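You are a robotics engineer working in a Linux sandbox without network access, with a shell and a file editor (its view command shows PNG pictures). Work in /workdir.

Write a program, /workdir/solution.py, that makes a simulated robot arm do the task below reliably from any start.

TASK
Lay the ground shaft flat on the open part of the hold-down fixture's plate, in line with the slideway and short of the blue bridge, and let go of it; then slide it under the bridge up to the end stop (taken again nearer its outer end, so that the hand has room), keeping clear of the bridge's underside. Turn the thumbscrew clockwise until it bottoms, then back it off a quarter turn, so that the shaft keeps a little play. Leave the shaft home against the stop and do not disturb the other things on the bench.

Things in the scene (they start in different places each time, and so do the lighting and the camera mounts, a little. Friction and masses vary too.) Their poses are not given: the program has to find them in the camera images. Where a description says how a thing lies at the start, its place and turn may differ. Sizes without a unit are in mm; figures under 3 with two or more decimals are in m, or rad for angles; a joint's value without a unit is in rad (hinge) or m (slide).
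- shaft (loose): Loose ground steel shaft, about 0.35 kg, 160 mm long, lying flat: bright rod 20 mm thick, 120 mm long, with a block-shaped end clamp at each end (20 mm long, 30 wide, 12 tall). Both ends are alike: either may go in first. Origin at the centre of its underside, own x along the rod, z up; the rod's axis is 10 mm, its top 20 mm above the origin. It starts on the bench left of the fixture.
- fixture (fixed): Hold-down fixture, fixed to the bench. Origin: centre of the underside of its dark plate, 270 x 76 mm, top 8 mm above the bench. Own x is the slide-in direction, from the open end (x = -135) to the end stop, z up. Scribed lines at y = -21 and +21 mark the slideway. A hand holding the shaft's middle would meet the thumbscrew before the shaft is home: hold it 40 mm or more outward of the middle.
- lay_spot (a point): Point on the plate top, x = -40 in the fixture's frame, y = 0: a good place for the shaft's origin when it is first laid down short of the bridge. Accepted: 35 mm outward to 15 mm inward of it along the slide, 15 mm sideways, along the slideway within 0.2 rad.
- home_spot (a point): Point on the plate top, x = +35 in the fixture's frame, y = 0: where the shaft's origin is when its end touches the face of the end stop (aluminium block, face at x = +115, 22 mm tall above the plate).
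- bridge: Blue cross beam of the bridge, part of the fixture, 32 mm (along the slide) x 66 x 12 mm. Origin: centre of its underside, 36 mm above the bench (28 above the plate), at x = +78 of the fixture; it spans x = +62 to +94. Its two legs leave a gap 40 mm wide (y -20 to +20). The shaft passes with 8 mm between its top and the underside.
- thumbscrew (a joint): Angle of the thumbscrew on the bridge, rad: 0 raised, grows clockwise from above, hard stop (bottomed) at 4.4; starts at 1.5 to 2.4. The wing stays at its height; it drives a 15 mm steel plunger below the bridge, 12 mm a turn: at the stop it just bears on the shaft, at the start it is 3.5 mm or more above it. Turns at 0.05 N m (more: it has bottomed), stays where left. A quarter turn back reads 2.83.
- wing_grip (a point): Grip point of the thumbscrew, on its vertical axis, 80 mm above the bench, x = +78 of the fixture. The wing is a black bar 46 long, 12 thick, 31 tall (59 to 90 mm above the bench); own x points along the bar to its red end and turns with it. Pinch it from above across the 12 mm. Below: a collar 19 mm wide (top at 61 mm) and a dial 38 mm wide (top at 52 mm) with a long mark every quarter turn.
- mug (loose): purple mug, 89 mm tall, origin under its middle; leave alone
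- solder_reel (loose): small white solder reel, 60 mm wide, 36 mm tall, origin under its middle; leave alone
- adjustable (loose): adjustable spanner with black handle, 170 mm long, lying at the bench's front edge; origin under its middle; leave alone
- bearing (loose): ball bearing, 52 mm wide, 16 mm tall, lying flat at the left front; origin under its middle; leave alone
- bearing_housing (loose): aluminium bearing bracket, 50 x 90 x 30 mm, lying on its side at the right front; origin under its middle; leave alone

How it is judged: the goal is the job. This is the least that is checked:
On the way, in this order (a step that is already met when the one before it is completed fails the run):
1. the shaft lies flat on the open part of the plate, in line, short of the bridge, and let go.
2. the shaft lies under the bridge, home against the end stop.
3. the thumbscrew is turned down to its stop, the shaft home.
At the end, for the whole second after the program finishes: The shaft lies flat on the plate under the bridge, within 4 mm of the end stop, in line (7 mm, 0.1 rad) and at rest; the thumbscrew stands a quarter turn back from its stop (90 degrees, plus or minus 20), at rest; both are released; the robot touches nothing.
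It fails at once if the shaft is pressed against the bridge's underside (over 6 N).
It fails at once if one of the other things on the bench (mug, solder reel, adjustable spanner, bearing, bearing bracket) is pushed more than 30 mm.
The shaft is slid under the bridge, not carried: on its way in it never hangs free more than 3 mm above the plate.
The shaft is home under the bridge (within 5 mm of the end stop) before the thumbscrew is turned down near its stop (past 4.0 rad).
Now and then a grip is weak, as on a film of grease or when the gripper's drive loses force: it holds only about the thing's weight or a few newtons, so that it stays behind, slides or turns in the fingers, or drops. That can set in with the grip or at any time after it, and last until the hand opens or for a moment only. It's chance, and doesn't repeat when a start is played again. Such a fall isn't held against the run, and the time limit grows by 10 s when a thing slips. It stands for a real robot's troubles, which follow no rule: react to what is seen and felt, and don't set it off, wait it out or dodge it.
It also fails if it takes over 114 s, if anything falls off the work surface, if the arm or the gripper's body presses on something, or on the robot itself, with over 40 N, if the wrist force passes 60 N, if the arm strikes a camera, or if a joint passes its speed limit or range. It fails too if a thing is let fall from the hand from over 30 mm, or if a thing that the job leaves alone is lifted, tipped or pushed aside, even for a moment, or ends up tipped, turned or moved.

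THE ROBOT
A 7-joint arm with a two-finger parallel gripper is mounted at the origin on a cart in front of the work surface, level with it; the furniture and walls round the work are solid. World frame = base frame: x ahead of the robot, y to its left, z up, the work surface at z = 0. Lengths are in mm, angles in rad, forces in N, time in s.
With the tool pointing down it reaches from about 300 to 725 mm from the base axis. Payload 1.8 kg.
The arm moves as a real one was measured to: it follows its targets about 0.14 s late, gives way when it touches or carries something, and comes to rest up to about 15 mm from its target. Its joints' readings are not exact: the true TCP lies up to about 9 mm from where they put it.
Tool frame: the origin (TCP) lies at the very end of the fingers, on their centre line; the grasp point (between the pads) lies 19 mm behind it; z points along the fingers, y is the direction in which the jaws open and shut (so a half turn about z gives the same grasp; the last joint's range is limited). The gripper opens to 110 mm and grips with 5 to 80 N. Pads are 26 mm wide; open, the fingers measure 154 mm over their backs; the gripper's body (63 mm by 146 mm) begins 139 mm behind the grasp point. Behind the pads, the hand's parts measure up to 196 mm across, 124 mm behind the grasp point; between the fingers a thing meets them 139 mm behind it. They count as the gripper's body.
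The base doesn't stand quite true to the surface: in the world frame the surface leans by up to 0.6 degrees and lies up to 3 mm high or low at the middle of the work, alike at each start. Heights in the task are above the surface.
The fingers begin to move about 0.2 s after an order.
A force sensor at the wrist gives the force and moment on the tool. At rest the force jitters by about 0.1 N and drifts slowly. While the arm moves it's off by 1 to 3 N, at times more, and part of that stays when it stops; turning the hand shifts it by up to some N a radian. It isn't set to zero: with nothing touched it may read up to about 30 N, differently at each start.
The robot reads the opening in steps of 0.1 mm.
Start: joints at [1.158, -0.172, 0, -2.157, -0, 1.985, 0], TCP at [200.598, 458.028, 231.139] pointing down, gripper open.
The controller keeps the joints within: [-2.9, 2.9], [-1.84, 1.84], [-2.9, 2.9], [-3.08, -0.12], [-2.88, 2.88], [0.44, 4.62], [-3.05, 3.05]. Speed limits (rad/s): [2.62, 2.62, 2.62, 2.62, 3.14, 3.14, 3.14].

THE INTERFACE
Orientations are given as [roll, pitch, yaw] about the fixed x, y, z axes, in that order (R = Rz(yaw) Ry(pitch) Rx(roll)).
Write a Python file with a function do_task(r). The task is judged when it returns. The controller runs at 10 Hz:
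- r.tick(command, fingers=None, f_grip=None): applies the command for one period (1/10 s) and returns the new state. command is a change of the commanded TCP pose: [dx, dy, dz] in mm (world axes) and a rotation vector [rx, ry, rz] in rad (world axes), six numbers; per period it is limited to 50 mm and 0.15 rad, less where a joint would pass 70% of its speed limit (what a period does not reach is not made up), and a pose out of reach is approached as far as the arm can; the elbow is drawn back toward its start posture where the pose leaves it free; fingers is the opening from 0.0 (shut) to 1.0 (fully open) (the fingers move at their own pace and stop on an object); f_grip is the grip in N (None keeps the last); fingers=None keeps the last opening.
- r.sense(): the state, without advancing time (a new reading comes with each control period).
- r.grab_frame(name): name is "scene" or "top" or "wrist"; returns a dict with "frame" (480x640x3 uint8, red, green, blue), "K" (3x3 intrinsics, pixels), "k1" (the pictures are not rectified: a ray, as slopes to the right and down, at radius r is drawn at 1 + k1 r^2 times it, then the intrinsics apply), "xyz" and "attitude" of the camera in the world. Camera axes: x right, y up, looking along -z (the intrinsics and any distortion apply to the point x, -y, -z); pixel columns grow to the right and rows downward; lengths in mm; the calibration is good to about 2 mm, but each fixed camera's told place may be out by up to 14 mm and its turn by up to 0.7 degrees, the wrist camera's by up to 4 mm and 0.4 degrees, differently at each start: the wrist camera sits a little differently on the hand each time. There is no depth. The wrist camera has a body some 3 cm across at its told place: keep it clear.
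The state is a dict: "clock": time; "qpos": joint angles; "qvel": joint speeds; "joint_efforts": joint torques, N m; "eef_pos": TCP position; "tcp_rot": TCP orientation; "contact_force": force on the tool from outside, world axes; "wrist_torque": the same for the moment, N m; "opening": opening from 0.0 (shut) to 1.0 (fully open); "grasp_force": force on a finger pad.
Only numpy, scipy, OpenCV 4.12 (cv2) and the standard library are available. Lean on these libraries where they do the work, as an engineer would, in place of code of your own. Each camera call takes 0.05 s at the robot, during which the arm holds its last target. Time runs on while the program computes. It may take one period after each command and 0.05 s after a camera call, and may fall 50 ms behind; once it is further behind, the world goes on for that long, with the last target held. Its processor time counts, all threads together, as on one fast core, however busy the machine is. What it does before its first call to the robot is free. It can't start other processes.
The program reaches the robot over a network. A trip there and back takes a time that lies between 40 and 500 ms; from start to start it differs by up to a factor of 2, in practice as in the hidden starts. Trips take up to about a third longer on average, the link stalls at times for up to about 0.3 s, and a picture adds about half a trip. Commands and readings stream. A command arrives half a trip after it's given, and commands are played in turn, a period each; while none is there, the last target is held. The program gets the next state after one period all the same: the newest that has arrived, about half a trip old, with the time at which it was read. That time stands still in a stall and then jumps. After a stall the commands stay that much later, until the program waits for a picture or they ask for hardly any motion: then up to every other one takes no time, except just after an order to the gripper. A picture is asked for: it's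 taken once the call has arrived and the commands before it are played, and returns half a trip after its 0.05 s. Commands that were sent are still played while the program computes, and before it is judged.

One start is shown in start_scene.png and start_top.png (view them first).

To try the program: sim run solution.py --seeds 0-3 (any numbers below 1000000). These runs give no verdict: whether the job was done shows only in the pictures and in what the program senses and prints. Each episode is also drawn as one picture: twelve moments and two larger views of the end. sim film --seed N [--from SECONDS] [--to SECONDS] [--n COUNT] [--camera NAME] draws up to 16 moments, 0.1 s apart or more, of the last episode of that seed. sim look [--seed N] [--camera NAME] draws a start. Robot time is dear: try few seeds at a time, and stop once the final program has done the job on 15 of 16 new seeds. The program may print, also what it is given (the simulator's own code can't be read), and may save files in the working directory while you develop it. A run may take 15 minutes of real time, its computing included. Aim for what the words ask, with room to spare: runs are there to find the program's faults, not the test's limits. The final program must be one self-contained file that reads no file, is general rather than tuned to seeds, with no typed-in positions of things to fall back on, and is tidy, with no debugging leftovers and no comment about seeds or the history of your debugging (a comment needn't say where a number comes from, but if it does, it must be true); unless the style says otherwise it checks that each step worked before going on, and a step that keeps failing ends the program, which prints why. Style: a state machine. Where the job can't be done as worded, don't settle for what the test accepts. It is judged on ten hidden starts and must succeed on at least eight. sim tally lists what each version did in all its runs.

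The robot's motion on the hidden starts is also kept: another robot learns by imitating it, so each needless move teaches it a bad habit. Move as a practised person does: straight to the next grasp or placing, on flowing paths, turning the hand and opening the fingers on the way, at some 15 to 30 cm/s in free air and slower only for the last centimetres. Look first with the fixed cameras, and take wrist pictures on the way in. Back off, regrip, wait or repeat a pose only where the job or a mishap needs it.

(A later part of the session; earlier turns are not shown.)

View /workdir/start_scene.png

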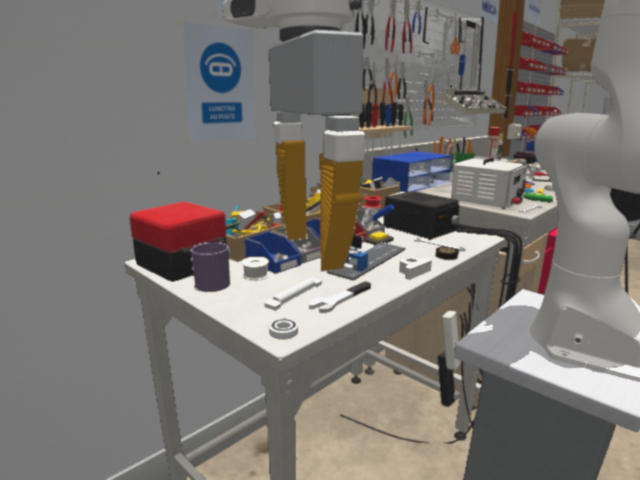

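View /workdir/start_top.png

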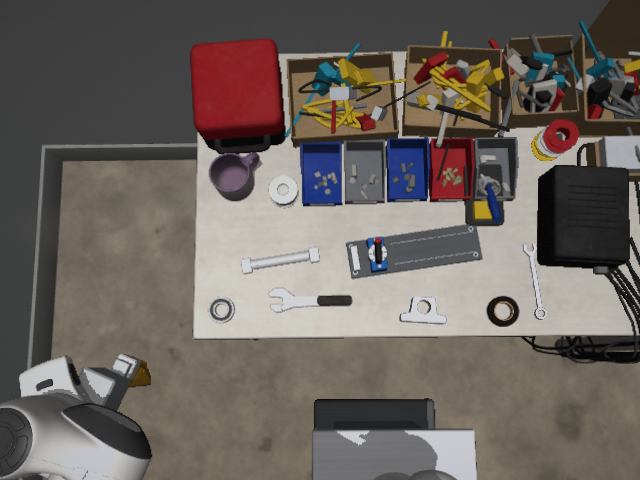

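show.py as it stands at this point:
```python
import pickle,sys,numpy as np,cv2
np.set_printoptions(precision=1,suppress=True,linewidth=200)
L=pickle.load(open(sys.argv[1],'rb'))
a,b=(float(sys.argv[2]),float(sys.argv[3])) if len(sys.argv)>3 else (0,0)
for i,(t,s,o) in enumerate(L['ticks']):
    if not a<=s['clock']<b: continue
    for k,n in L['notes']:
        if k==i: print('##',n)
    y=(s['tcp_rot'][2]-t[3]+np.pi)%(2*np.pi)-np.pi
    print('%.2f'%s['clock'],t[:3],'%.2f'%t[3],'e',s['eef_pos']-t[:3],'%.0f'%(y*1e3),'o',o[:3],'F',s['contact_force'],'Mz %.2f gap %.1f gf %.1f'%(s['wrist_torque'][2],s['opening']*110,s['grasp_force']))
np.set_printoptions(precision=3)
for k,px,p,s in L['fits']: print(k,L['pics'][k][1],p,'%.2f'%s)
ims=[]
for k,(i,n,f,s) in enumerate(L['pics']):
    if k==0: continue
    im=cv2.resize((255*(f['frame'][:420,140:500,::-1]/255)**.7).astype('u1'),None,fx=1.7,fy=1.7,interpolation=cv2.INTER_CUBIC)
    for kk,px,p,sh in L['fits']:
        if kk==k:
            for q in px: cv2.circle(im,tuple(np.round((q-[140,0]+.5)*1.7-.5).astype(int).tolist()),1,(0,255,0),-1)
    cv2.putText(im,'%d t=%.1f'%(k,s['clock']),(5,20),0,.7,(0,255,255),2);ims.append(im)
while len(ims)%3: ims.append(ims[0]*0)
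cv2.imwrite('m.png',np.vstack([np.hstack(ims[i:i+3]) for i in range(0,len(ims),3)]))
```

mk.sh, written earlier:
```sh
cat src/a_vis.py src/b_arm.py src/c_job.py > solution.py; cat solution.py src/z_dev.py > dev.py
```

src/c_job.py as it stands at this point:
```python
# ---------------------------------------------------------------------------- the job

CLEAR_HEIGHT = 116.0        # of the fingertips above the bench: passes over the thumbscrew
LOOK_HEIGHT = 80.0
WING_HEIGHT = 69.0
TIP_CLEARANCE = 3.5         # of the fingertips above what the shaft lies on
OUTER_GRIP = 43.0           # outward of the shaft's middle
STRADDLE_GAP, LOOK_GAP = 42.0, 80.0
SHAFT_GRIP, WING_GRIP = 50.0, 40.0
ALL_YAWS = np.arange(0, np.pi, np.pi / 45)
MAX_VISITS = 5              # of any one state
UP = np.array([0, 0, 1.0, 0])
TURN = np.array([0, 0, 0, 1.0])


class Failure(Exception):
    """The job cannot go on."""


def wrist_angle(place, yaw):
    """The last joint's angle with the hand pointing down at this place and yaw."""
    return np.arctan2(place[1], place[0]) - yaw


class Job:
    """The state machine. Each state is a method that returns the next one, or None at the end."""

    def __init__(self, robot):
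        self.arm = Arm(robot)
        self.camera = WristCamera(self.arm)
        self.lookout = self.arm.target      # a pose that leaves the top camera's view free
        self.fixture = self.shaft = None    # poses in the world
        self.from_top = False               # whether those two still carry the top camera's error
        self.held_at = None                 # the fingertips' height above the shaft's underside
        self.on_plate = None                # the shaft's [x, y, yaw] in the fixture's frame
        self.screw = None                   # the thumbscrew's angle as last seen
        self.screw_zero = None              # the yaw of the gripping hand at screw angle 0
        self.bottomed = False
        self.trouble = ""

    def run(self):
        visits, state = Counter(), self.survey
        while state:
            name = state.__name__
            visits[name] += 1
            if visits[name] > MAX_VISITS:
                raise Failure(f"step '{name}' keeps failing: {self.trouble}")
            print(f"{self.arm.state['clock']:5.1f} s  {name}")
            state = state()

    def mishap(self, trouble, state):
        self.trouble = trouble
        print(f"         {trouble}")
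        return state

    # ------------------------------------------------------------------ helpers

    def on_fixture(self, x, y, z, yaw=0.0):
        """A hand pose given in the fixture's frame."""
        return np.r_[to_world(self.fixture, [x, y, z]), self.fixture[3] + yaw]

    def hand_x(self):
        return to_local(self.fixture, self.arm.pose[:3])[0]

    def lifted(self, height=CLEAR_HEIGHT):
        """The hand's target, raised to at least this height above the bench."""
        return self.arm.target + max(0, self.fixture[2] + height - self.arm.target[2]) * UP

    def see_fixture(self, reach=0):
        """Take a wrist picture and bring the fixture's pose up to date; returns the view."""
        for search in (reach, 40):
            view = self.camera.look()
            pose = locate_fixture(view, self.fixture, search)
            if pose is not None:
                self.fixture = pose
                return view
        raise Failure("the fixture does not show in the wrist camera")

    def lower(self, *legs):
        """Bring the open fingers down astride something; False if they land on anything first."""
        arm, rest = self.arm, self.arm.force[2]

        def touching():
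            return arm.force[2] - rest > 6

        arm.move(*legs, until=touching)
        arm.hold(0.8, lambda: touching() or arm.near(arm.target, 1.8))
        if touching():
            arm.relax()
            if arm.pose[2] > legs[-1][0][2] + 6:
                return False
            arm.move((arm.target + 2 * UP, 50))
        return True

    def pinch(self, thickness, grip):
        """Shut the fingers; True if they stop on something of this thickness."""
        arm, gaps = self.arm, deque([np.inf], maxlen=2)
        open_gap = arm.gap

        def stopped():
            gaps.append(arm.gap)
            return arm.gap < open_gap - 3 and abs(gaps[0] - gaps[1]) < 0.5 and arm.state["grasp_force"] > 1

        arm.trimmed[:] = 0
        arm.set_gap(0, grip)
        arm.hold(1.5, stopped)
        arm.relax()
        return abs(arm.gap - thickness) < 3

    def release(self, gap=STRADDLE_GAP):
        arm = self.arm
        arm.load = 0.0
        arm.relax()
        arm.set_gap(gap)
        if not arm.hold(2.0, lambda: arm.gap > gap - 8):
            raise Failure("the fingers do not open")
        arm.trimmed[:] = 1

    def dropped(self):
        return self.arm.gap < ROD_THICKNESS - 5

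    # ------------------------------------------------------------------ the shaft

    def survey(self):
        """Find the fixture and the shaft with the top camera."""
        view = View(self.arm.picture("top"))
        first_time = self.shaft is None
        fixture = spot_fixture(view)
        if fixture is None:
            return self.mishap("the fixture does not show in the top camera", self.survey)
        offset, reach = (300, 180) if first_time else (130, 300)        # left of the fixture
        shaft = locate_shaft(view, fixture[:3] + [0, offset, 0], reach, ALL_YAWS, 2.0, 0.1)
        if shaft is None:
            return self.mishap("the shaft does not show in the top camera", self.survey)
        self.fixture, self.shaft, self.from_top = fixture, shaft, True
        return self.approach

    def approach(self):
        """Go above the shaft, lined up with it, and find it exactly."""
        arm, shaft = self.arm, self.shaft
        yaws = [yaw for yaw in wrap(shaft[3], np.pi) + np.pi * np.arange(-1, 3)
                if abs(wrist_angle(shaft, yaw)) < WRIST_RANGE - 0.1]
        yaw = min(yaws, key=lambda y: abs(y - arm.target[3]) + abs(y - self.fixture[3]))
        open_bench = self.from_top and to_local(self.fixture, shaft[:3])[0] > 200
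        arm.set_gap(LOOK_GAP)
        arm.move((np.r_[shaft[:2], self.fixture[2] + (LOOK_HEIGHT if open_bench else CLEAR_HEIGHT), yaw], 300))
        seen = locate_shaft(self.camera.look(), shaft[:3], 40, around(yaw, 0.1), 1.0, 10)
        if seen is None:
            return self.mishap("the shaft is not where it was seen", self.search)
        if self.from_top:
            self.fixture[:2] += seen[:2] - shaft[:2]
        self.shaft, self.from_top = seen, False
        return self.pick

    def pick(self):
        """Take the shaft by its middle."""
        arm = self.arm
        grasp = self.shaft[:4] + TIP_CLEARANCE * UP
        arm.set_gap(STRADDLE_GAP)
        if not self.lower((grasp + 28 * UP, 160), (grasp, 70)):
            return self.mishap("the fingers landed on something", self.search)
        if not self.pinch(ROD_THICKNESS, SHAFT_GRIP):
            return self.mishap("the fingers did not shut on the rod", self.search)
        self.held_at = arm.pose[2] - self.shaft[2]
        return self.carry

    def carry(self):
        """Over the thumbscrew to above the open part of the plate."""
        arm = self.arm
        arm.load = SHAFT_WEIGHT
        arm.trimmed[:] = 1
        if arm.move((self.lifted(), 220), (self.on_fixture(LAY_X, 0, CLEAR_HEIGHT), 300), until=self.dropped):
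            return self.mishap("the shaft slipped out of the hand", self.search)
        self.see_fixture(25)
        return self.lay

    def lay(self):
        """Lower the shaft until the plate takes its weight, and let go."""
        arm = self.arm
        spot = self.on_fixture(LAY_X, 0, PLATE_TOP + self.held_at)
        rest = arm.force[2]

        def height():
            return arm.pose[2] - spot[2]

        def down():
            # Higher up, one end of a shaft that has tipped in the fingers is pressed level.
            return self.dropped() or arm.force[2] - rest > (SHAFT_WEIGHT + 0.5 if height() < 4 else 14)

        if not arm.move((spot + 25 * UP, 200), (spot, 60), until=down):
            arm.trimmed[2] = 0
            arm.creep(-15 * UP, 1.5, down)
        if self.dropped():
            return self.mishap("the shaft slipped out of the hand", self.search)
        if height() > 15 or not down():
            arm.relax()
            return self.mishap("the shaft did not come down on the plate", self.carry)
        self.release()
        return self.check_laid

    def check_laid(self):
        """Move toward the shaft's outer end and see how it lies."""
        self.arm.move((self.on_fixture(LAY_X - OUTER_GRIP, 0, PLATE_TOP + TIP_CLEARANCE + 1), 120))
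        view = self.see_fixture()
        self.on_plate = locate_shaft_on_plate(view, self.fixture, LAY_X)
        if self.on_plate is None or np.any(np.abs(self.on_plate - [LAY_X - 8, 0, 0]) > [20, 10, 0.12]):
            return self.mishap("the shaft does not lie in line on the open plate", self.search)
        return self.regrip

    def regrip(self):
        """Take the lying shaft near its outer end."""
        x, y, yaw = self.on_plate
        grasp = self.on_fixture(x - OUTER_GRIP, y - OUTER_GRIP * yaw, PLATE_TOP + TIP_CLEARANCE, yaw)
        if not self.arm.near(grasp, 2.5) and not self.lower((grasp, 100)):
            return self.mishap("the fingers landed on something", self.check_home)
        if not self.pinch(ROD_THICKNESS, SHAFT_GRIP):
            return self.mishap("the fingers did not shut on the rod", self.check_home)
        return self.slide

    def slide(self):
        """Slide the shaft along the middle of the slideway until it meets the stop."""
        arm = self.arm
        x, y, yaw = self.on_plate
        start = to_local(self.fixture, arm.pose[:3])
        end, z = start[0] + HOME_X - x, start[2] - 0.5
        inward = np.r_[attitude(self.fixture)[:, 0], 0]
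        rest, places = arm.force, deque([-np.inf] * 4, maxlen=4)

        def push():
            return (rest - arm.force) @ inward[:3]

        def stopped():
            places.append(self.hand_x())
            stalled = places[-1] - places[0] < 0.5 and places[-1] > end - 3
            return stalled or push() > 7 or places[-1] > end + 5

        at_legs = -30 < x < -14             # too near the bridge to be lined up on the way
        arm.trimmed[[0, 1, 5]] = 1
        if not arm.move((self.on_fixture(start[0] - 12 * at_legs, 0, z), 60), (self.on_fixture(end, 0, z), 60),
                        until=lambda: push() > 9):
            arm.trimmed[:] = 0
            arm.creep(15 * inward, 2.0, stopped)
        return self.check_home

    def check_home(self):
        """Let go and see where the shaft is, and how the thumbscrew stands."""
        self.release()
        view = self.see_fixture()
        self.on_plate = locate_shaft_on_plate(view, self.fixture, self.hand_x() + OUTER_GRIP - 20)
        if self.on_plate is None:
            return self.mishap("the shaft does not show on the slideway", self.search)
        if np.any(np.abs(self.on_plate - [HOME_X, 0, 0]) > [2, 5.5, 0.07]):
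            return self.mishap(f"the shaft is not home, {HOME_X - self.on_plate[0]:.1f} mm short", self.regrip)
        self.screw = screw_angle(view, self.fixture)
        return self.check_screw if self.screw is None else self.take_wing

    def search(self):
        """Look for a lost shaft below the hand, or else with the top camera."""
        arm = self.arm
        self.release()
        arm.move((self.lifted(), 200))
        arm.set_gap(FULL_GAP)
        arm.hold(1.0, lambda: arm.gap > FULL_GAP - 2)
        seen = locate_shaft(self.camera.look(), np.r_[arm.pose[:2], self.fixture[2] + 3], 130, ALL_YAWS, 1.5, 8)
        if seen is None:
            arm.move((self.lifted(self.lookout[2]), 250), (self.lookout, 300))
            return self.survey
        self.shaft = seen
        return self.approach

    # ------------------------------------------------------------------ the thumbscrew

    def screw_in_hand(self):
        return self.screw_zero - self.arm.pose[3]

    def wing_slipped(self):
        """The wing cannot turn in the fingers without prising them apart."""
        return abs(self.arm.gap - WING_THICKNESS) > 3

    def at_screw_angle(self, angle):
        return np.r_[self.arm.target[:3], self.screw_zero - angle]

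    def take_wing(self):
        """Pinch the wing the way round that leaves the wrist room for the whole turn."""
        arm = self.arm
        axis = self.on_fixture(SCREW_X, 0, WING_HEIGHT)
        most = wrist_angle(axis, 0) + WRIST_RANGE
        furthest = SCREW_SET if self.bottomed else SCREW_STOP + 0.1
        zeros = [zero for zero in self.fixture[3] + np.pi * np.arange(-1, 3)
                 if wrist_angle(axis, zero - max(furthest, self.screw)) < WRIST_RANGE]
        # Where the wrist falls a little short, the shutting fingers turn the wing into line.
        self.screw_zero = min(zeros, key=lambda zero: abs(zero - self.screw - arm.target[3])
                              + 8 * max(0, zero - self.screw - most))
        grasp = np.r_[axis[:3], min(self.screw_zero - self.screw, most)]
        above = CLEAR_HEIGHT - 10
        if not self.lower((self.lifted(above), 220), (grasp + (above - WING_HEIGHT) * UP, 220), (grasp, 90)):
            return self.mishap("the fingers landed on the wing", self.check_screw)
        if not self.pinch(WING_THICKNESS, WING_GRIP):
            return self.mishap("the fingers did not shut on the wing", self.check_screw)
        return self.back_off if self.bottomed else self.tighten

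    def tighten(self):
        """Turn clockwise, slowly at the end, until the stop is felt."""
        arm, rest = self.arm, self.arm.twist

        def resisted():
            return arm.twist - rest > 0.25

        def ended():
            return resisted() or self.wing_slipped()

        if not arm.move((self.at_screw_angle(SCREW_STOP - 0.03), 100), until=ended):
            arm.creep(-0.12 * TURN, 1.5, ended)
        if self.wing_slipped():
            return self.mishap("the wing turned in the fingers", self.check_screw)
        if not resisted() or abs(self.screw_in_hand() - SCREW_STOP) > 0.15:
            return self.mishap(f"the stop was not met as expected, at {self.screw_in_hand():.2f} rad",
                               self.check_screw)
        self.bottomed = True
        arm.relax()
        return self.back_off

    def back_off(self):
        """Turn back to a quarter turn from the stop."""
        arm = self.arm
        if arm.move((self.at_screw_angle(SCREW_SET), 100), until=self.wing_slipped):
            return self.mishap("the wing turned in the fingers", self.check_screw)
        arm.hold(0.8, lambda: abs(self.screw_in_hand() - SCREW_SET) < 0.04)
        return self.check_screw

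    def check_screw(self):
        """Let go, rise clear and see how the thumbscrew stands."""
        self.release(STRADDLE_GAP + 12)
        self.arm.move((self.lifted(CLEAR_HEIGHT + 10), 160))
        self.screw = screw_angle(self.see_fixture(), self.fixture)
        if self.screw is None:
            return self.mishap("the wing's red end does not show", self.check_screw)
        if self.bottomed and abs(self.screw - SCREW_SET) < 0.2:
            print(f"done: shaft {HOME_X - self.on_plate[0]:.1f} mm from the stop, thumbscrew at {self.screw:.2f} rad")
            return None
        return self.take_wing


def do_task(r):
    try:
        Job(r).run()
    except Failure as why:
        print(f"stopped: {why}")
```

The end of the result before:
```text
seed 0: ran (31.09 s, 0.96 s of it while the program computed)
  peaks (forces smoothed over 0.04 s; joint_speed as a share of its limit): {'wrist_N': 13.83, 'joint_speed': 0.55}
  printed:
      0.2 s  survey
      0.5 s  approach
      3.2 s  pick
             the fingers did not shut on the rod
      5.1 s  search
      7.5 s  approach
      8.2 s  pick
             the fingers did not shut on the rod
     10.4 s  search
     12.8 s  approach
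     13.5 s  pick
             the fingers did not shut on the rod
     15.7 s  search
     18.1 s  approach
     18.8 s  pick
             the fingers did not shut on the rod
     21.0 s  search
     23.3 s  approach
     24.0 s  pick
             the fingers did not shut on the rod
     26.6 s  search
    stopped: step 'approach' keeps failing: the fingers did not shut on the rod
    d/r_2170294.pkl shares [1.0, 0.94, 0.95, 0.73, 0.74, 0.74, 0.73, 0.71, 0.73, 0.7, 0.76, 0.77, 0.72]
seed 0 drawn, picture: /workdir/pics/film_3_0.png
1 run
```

```bash
cd /workdir; python3 show.py d/r_2170294.pkl 2.5 6.3
```

View /workdir/pics/film_3_0.png

```text
2.58 [484.8 212.9  87.1] 2.70 e [-39.   25.6  17.1] -200 o [ 6.2  0.8 -2. ] F [ 0.4  3.6 -7.3] Mz -0.03 gap 80.0 gf 0.0
2.67 [492.4 206.3  83.2] 2.74 e [-31.3  20.5  13.8] -161 o [ 6.6  0.7 -2.1] F [ 1.9  4.2 -8.3] Mz -0.02 gap 80.0 gf 0.0
2.77 [497.1 202.3  80.9] 2.77 e [-22.6  13.7   9.8] -119 o [ 6.9  0.7 -2.1] F [ 2.6  4.4 -9.7] Mz -0.02 gap 80.0 gf 0.0
2.88 [498.7 200.9  80. ] 2.78 e [-12.5   4.9   4.8] -71 o [ 5.4  0.3 -1.8] F [ 1.7  2.1 -7.6] Mz -0.01 gap 80.0 gf 0.0
2.98 [498.8 200.9  80. ] 2.78 e [-5.2 -1.5  0.9] -35 o [ 3.4  1.8 -1.5] F [ 1.9  2.9 -7.7] Mz -0.01 gap 80.0 gf 0.0
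##   3.2 s  pick
3.33 [498.7 201.6  75.3] 2.78 e [ 0.9 -3.   1.6] 8 o [ 0.9  2.8 -3.6] F [ 1.1  3.5 -7.9] Mz -0.01 gap 80.0 gf 0.0
3.43 [498.5 203.4  63. ] 2.78 e [ 0.7 -3.4 14. ] 8 o [ 0.9  2.  -3.9] F [ 0.8  3.6 -7.3] Mz -0.01 gap 80.0 gf 0.0
3.53 [498.3 205.7  47.4] 2.78 e [ 0.6 -4.5 28.9] 6 o [ 0.9  1.7 -3.8] F [ 1.3  3.8 -7.7] Mz -0.01 gap 80.0 gf 0.0
3.63 [498.2 207.5  31.9] 2.79 e [ 1.4 -4.2 40.9] 5 o [ 0.9  1.6 -3.8] F [ 0.4  3.4 -7.7] Mz -0.01 gap 65.8 gf 0.0
3.73 [498.1 208.2  21.8] 2.79 e [ 1.7 -2.9 41.8] 6 o [ 0.8  1.5 -3.8] F [ 1.1  3.4 -6.4] Mz -0.02 gap 45.2 gf 0.0
3.83 [498.1 208.2  14.9] 2.79 e [ 1.1 -1.3 34.2] 8 o [ 0.7  1.3 -3.8] F [ 1.9  3.3 -6.6] Mz -0.02 gap 42.4 gf 0.0
3.93 [498.1 208.2   8.6] 2.79 e [ 0.1 -0.6 24.3] 9 o [ 0.5  1.2 -3.8] F [ 0.2  4.3 -9.1] Mz -0.01 gap 42.0 gf 0.0
4.03 [498.1 208.2   4.5] 2.79 e [-0.6 -0.7 14.4] 10 o [ 2.1  1.7 -3.3] F [ 0.3  4.1 -7.5] Mz -0.02 gap 42.0 gf 0.0
4.13 [498.1 208.2   3.5] 2.79 e [-0.7 -1.   5.5] 9 o [ 3.7  2.1 -3. ] F [ 1.2  1.8 -8.3] Mz -0.01 gap 42.0 gf 0.0
4.22 [498.1 208.2   3.5] 2.79 e [-0.4 -1.   1.3] 9 o [ 1.2  1.9 -0.3] F [-5.3 -0.4 11. ] Mz 0.01 gap 42.0 gf 10.1
4.33 [497.7 207.1   5.3] 2.80 e [0.6 0.2 0.4] -2 o [-3.5  1.   3.3] F [-0.1  3.5 -4.2] Mz 0.00 gap 42.0 gf 1.9
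4.43 [497.7 207.1   6.3] 2.80 e [ 0.7  0.2 -0.8] -3 o [-5.7  0.3  4.3] F [-0.9  3.1 -1.8] Mz 0.01 gap 42.0 gf 3.1
4.54 [497.7 207.1   6.8] 2.80 e [ 0.8  0.3 -1. ] -1 o [-5.   0.2  4.3] F [ 0.   3.3 -5.2] Mz 0.00 gap 42.0 gf 1.1
4.63 [497.7 207.1   6.8] 2.80 e [ 0.8  0.3 -1. ] 1 o [-3.5 -0.   2.9] F [ 0.4  3.2 -5.3] Mz -0.01 gap 42.0 gf 1.2
4.73 [497.7 207.1   6.8] 2.80 e [ 0.8  0.4 -0.9] 0 o [-3.8 -0.4  3.7] F [ 0.9  2.7 -5.9] Mz -0.01 gap 42.0 gf 0.8
4.83 [497.7 207.1   6.8] 2.80 e [ 0.8  0.7 -1. ] 0 o [-3.9 -0.5  4. ] F [ 0.9  2.5 -5.6] Mz -0.02 gap 42.0 gf 1.0
4.93 [497.7 207.1   6.8] 2.80 e [ 1.1  1.2 -0.9] 4 o [-3.9 -0.7  4.1] F [ 1.7  4.3 -6.4] Mz -0.01 gap 32.9 gf 0.5
5.03 [497.7 207.1   6.8] 2.80 e [ 1.1  2.1 -0.9] 7 o [-4.6 -1.   4.5] F [ 1.4  2.8 -6.5] Mz -0.02 gap 16.5 gf 50.6
5.13 [497.7 207.1   6.8] 2.80 e [ 1.1  2.2 -0.9] 7 o [-5.6 -2.2  4.8] F [ 1.2  3.  -6.4] Mz -0.02 gap 16.5 gf 50.6
##          the fingers did not shut on the rod
##   5.1 s  search
5.23 [498.8 209.3   5.9] 2.80 e [-0. -0.  0.] -0 o [-0.6  0.9  1.2] F [ 1.8  3.2 -6.5] Mz -0.01 gap 16.5 gf 50.6
5.34 [498.8 209.3   5.9] 2.80 e [-0. -0. -0.] -1 o [0.4 1.6 0.5] F [ 1.3  3.2 -5.2] Mz 0.00 gap 16.5 gf 50.6
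5.44 [498.8 209.3   5.9] 2.80 e [ 0.1  0.1 -0. ] -2 o [0.8 1.  0.5] F [ 0.2  2.3 -3.9] Mz 0.01 gap 16.5 gf 50.7
5.54 [498.8 209.3   5.9] 2.80 e [ 0.1  0.4 -0. ] -3 o [0.5 0.3 0.7] F [ 1.   2.9 -6. ] Mz -0.01 gap 28.1 gf 0.7
5.63 [498.8 209.3   5.9] 2.80 e [-0.1  1.2 -0.1] -3 o [-0.3  0.3  1.1] F [ 0.6  3.1 -5.6] Mz -0.01 gap 40.0 gf 1.0
5.74 [498.8 209.3   9.5] 2.80 e [-0.2  1.4 -3.7] 3 o [-1.6 -0.1  4.9] F [ 1.4  2.7 -5.4] Mz -0.02 gap 41.8 gf 1.0
5.83 [498.8 209.3  19.8] 2.80 e [ -0.1   1.3 -14. ] 6 o [-1.3 -0.1  5.8] F [ 1.1  2.9 -5.5] Mz -0.03 gap 41.9 gf 1.2
5.93 [498.8 209.3  35.5] 2.80 e [ -0.    1.3 -29.4] 7 o [-1.2 -0.1  6. ] F [ 1.4  3.2 -6.9] Mz -0.02 gap 42.0 gf 0.5
6.03 [498.8 209.3  54.5] 2.80 e [ -0.5   1.6 -46.3] 8 o [-1.2 -0.2  6. ] F [ 1.1  3.6 -8.5] Mz -0.02 gap 42.0 gf 0.0
6.14 [498.8 209.3  74.3] 2.80 e [ -0.8   2.5 -58. ] 9 o [-1.1 -0.4  6. ] F [ 0.2  3.9 -8.8] Mz -0.01 gap 42.0 gf 0.0
6.23 [498.8 209.3  92.4] 2.80 e [ -0.3   3.4 -63.1] 9 o [-1.1 -0.6  6. ] F [-0.2  3.1 -8.5] Mz -0.01 gap 42.0 gf 0.0
0 wrist [201.608 454.991 234.402   1.162   0.     -3.141] 1.00
1 top [488.76  -63.757   0.006   1.574   0.     -0.   ] 0.94
1 top [498.751 200.853   0.005   2.776  -0.001   0.   ] 0.95
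2 wrist [498.108 208.151   0.011   2.786   0.      0.   ] 0.73
3 wrist [498.892 209.736  -0.468   2.783   0.     -0.   ] 0.74
4 wrist [499.083 210.054  -0.7     2.791   0.001  -0.   ] 0.74
5 wrist [497.904 208.28   -0.269   2.786   0.     -0.   ] 0.73
6 wrist [497.812 208.114  -0.594   2.784   0.      0.   ] 0.71
7 wrist [497.746 207.191  -1.049   2.782   0.     -0.   ] 0.73
8 wrist [497.71  207.138  -0.585   2.783   0.001  -0.   ] 0.70
9 wrist [497.671 206.878  -0.666   2.781   0.      0.   ] 0.76
10 wrist [497.546 207.008  -0.425   2.782   0.001  -0.   ] 0.77
11 wrist [497.784 207.003  -0.457   2.782   0.     -0.   ] 0.72
```

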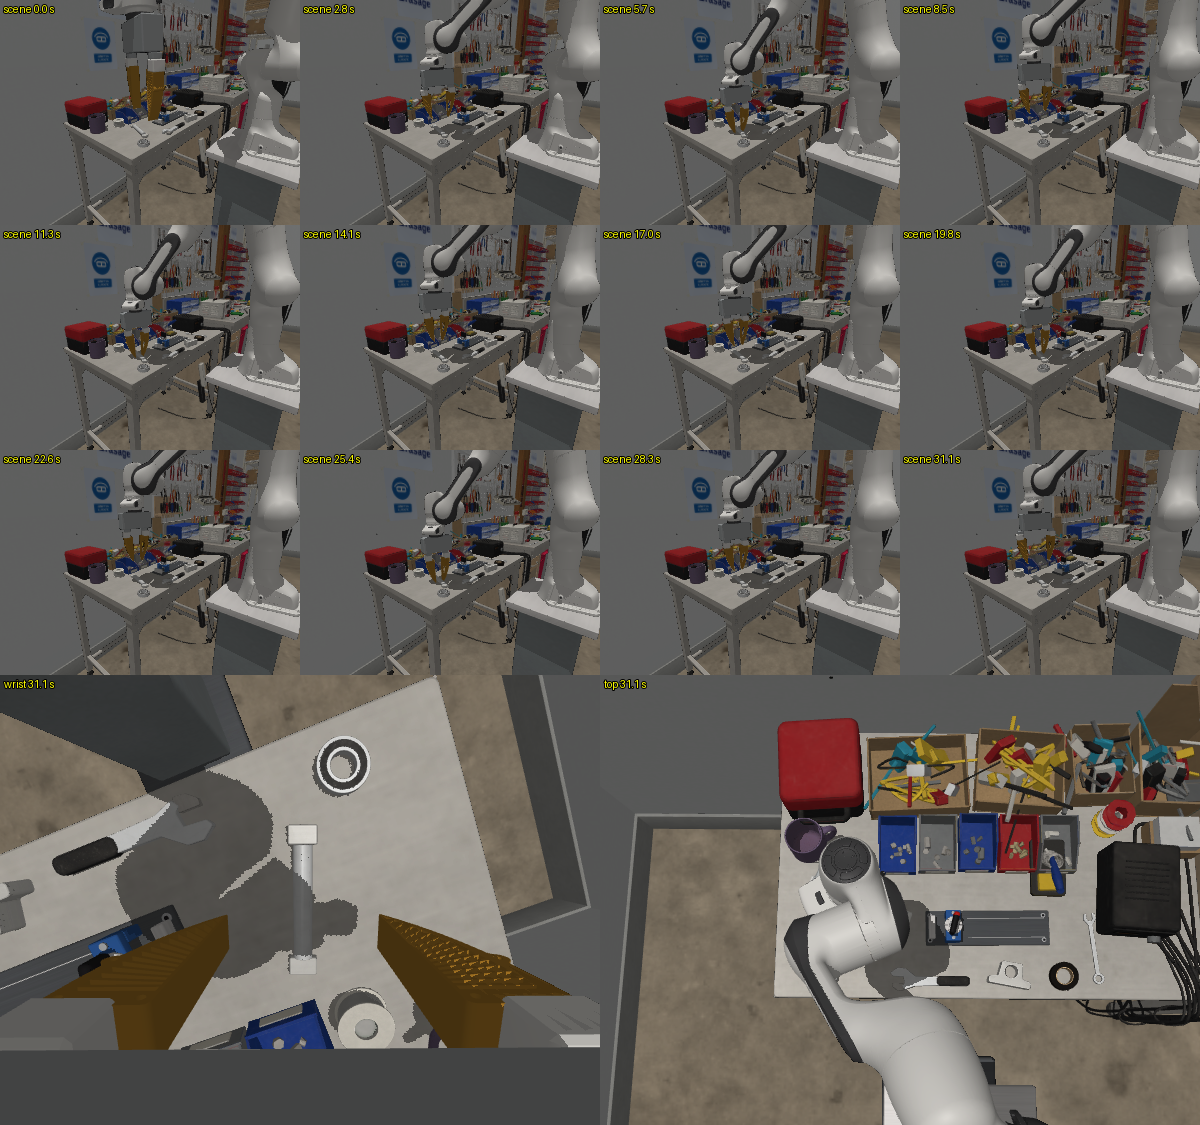

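```bash
cd /workdir; python3 - <<'E'
s=open('src/c_job.py').read()
s=s.replace("return abs(arm.gap - thickness) < 3","return -PAD_GIVE < arm.gap - thickness < 2").replace("ROD_THICKNESS - 5","ROD_THICKNESS - PAD_GIVE - 2")
s=s.replace("return abs(self.arm.gap - WING_THICKNESS) > 3","return not -PAD_GIVE < self.arm.gap - WING_THICKNESS < 2")
s=s.replace("SHAFT_GRIP, WING_GRIP = 50.0, 40.0\n","SHAFT_GRIP, WING_GRIP = 50.0, 40.0\nPAD_GIVE = 6.0              # under load the gap reads up to this much less than the thing held\n")
open('src/c_job.py','w').write(s)
E
sh mk.sh; cat dev.py > cal.py; cat >> cal.py <<'E'
_l0=Job.lower
def _lower(self,*legs):
    g=legs[-1][0]
    if g[2]>40: return _l0(self,*legs)
    a=self.arm; a.move(*[(p+9*UP*(p is g),v) for p,v in legs]); a.hold(.6); rest=a.force[2]; a.trimmed[2]=0
    a.creep(-8*UP,3,lambda:a.force[2]-rest>3); a.hold(.3)
    print('TOUCH contact - vision = %.2f'%(a.pose[2]-(g[2]-TIP_CLEARANCE)),'F %.1f'%(a.force[2]-rest),'seat',self.camera.seat[0].round(1))
    a.relax(); a.trimmed[2]=1; a.move((a.target+3.5*UP,30)); a.hold(.6); return True
Job.lower=_lower
_n0=Arm.near
Arm.near=lambda s,p,w:False if w==2.5 else _n0(s,p,w)
TIP_CLEARANCE=6.5
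E
sim run cal.py --seeds 1-2
```

```text
seed 1: ran (37.3 s, 0.5 s of it while the program computed)
  peaks (forces smoothed over 0.04 s; joint_speed as a share of its limit): {'wrist_N': 10.29, 'joint_speed': 0.55}
  printed:
      0.3 s  survey
      0.7 s  approach
      3.4 s  pick
    TOUCH contact - vision = 4.88 F 2.7 seat [  68.5    1.3 -218.9]
      8.4 s  carry
     10.8 s  lay
     13.1 s  check_laid
     14.2 s  regrip
    TOUCH contact - vision = 2.91 F 5.1 seat [  68.5    1.3 -218.9]
     19.5 s  slide
     22.9 s  check_home
     23.9 s  take_wing
     27.6 s  tighten
     31.8 s  back_off
     34.1 s  check_screw
    done: shaft 0.0 mm from the stop, thumbscrew at 2.84 rad
    d/r_2171399.pkl shares [1.0, 0.96, 0.96, 0.94, 0.73, 0.91, 0.99, 0.66, 1.0, 0.85]
seed 2: ran (35.64 s, 0.35 s of it while the program computed)
  peaks (forces smoothed over 0.04 s; joint_speed as a share of its limit): {'wrist_N': 7.2, 'joint_speed': 0.53}
  printed:
      0.2 s  survey
      0.5 s  approach
      2.8 s  pick
    TOUCH contact - vision = 7.65 F 6.6 seat [  69.6   -2.8 -220. ]
      7.6 s  carry
      9.8 s  lay
     12.3 s  check_laid
     13.2 s  regrip
    TOUCH contact - vision = 2.87 F 4.0 seat [  69.6   -2.8 -220. ]
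     18.5 s  slide
     21.6 s  check_home
     22.6 s  take_wing
     26.5 s  tighten
     30.5 s  back_off
     32.7 s  check_screw
    done: shaft -0.0 mm from the stop, thumbscrew at 2.86 rad
    d/r_2171395.pkl shares [1.0, 0.88, 0.72, 0.8, 0.74, 0.89, 0.68, 0.69, 0.83, 0.9]
seed 1 drawn, picture: /workdir/pics/film_5_1.png
seed 2 drawn, picture: /workdir/pics/film_5_2.png
2 run
```

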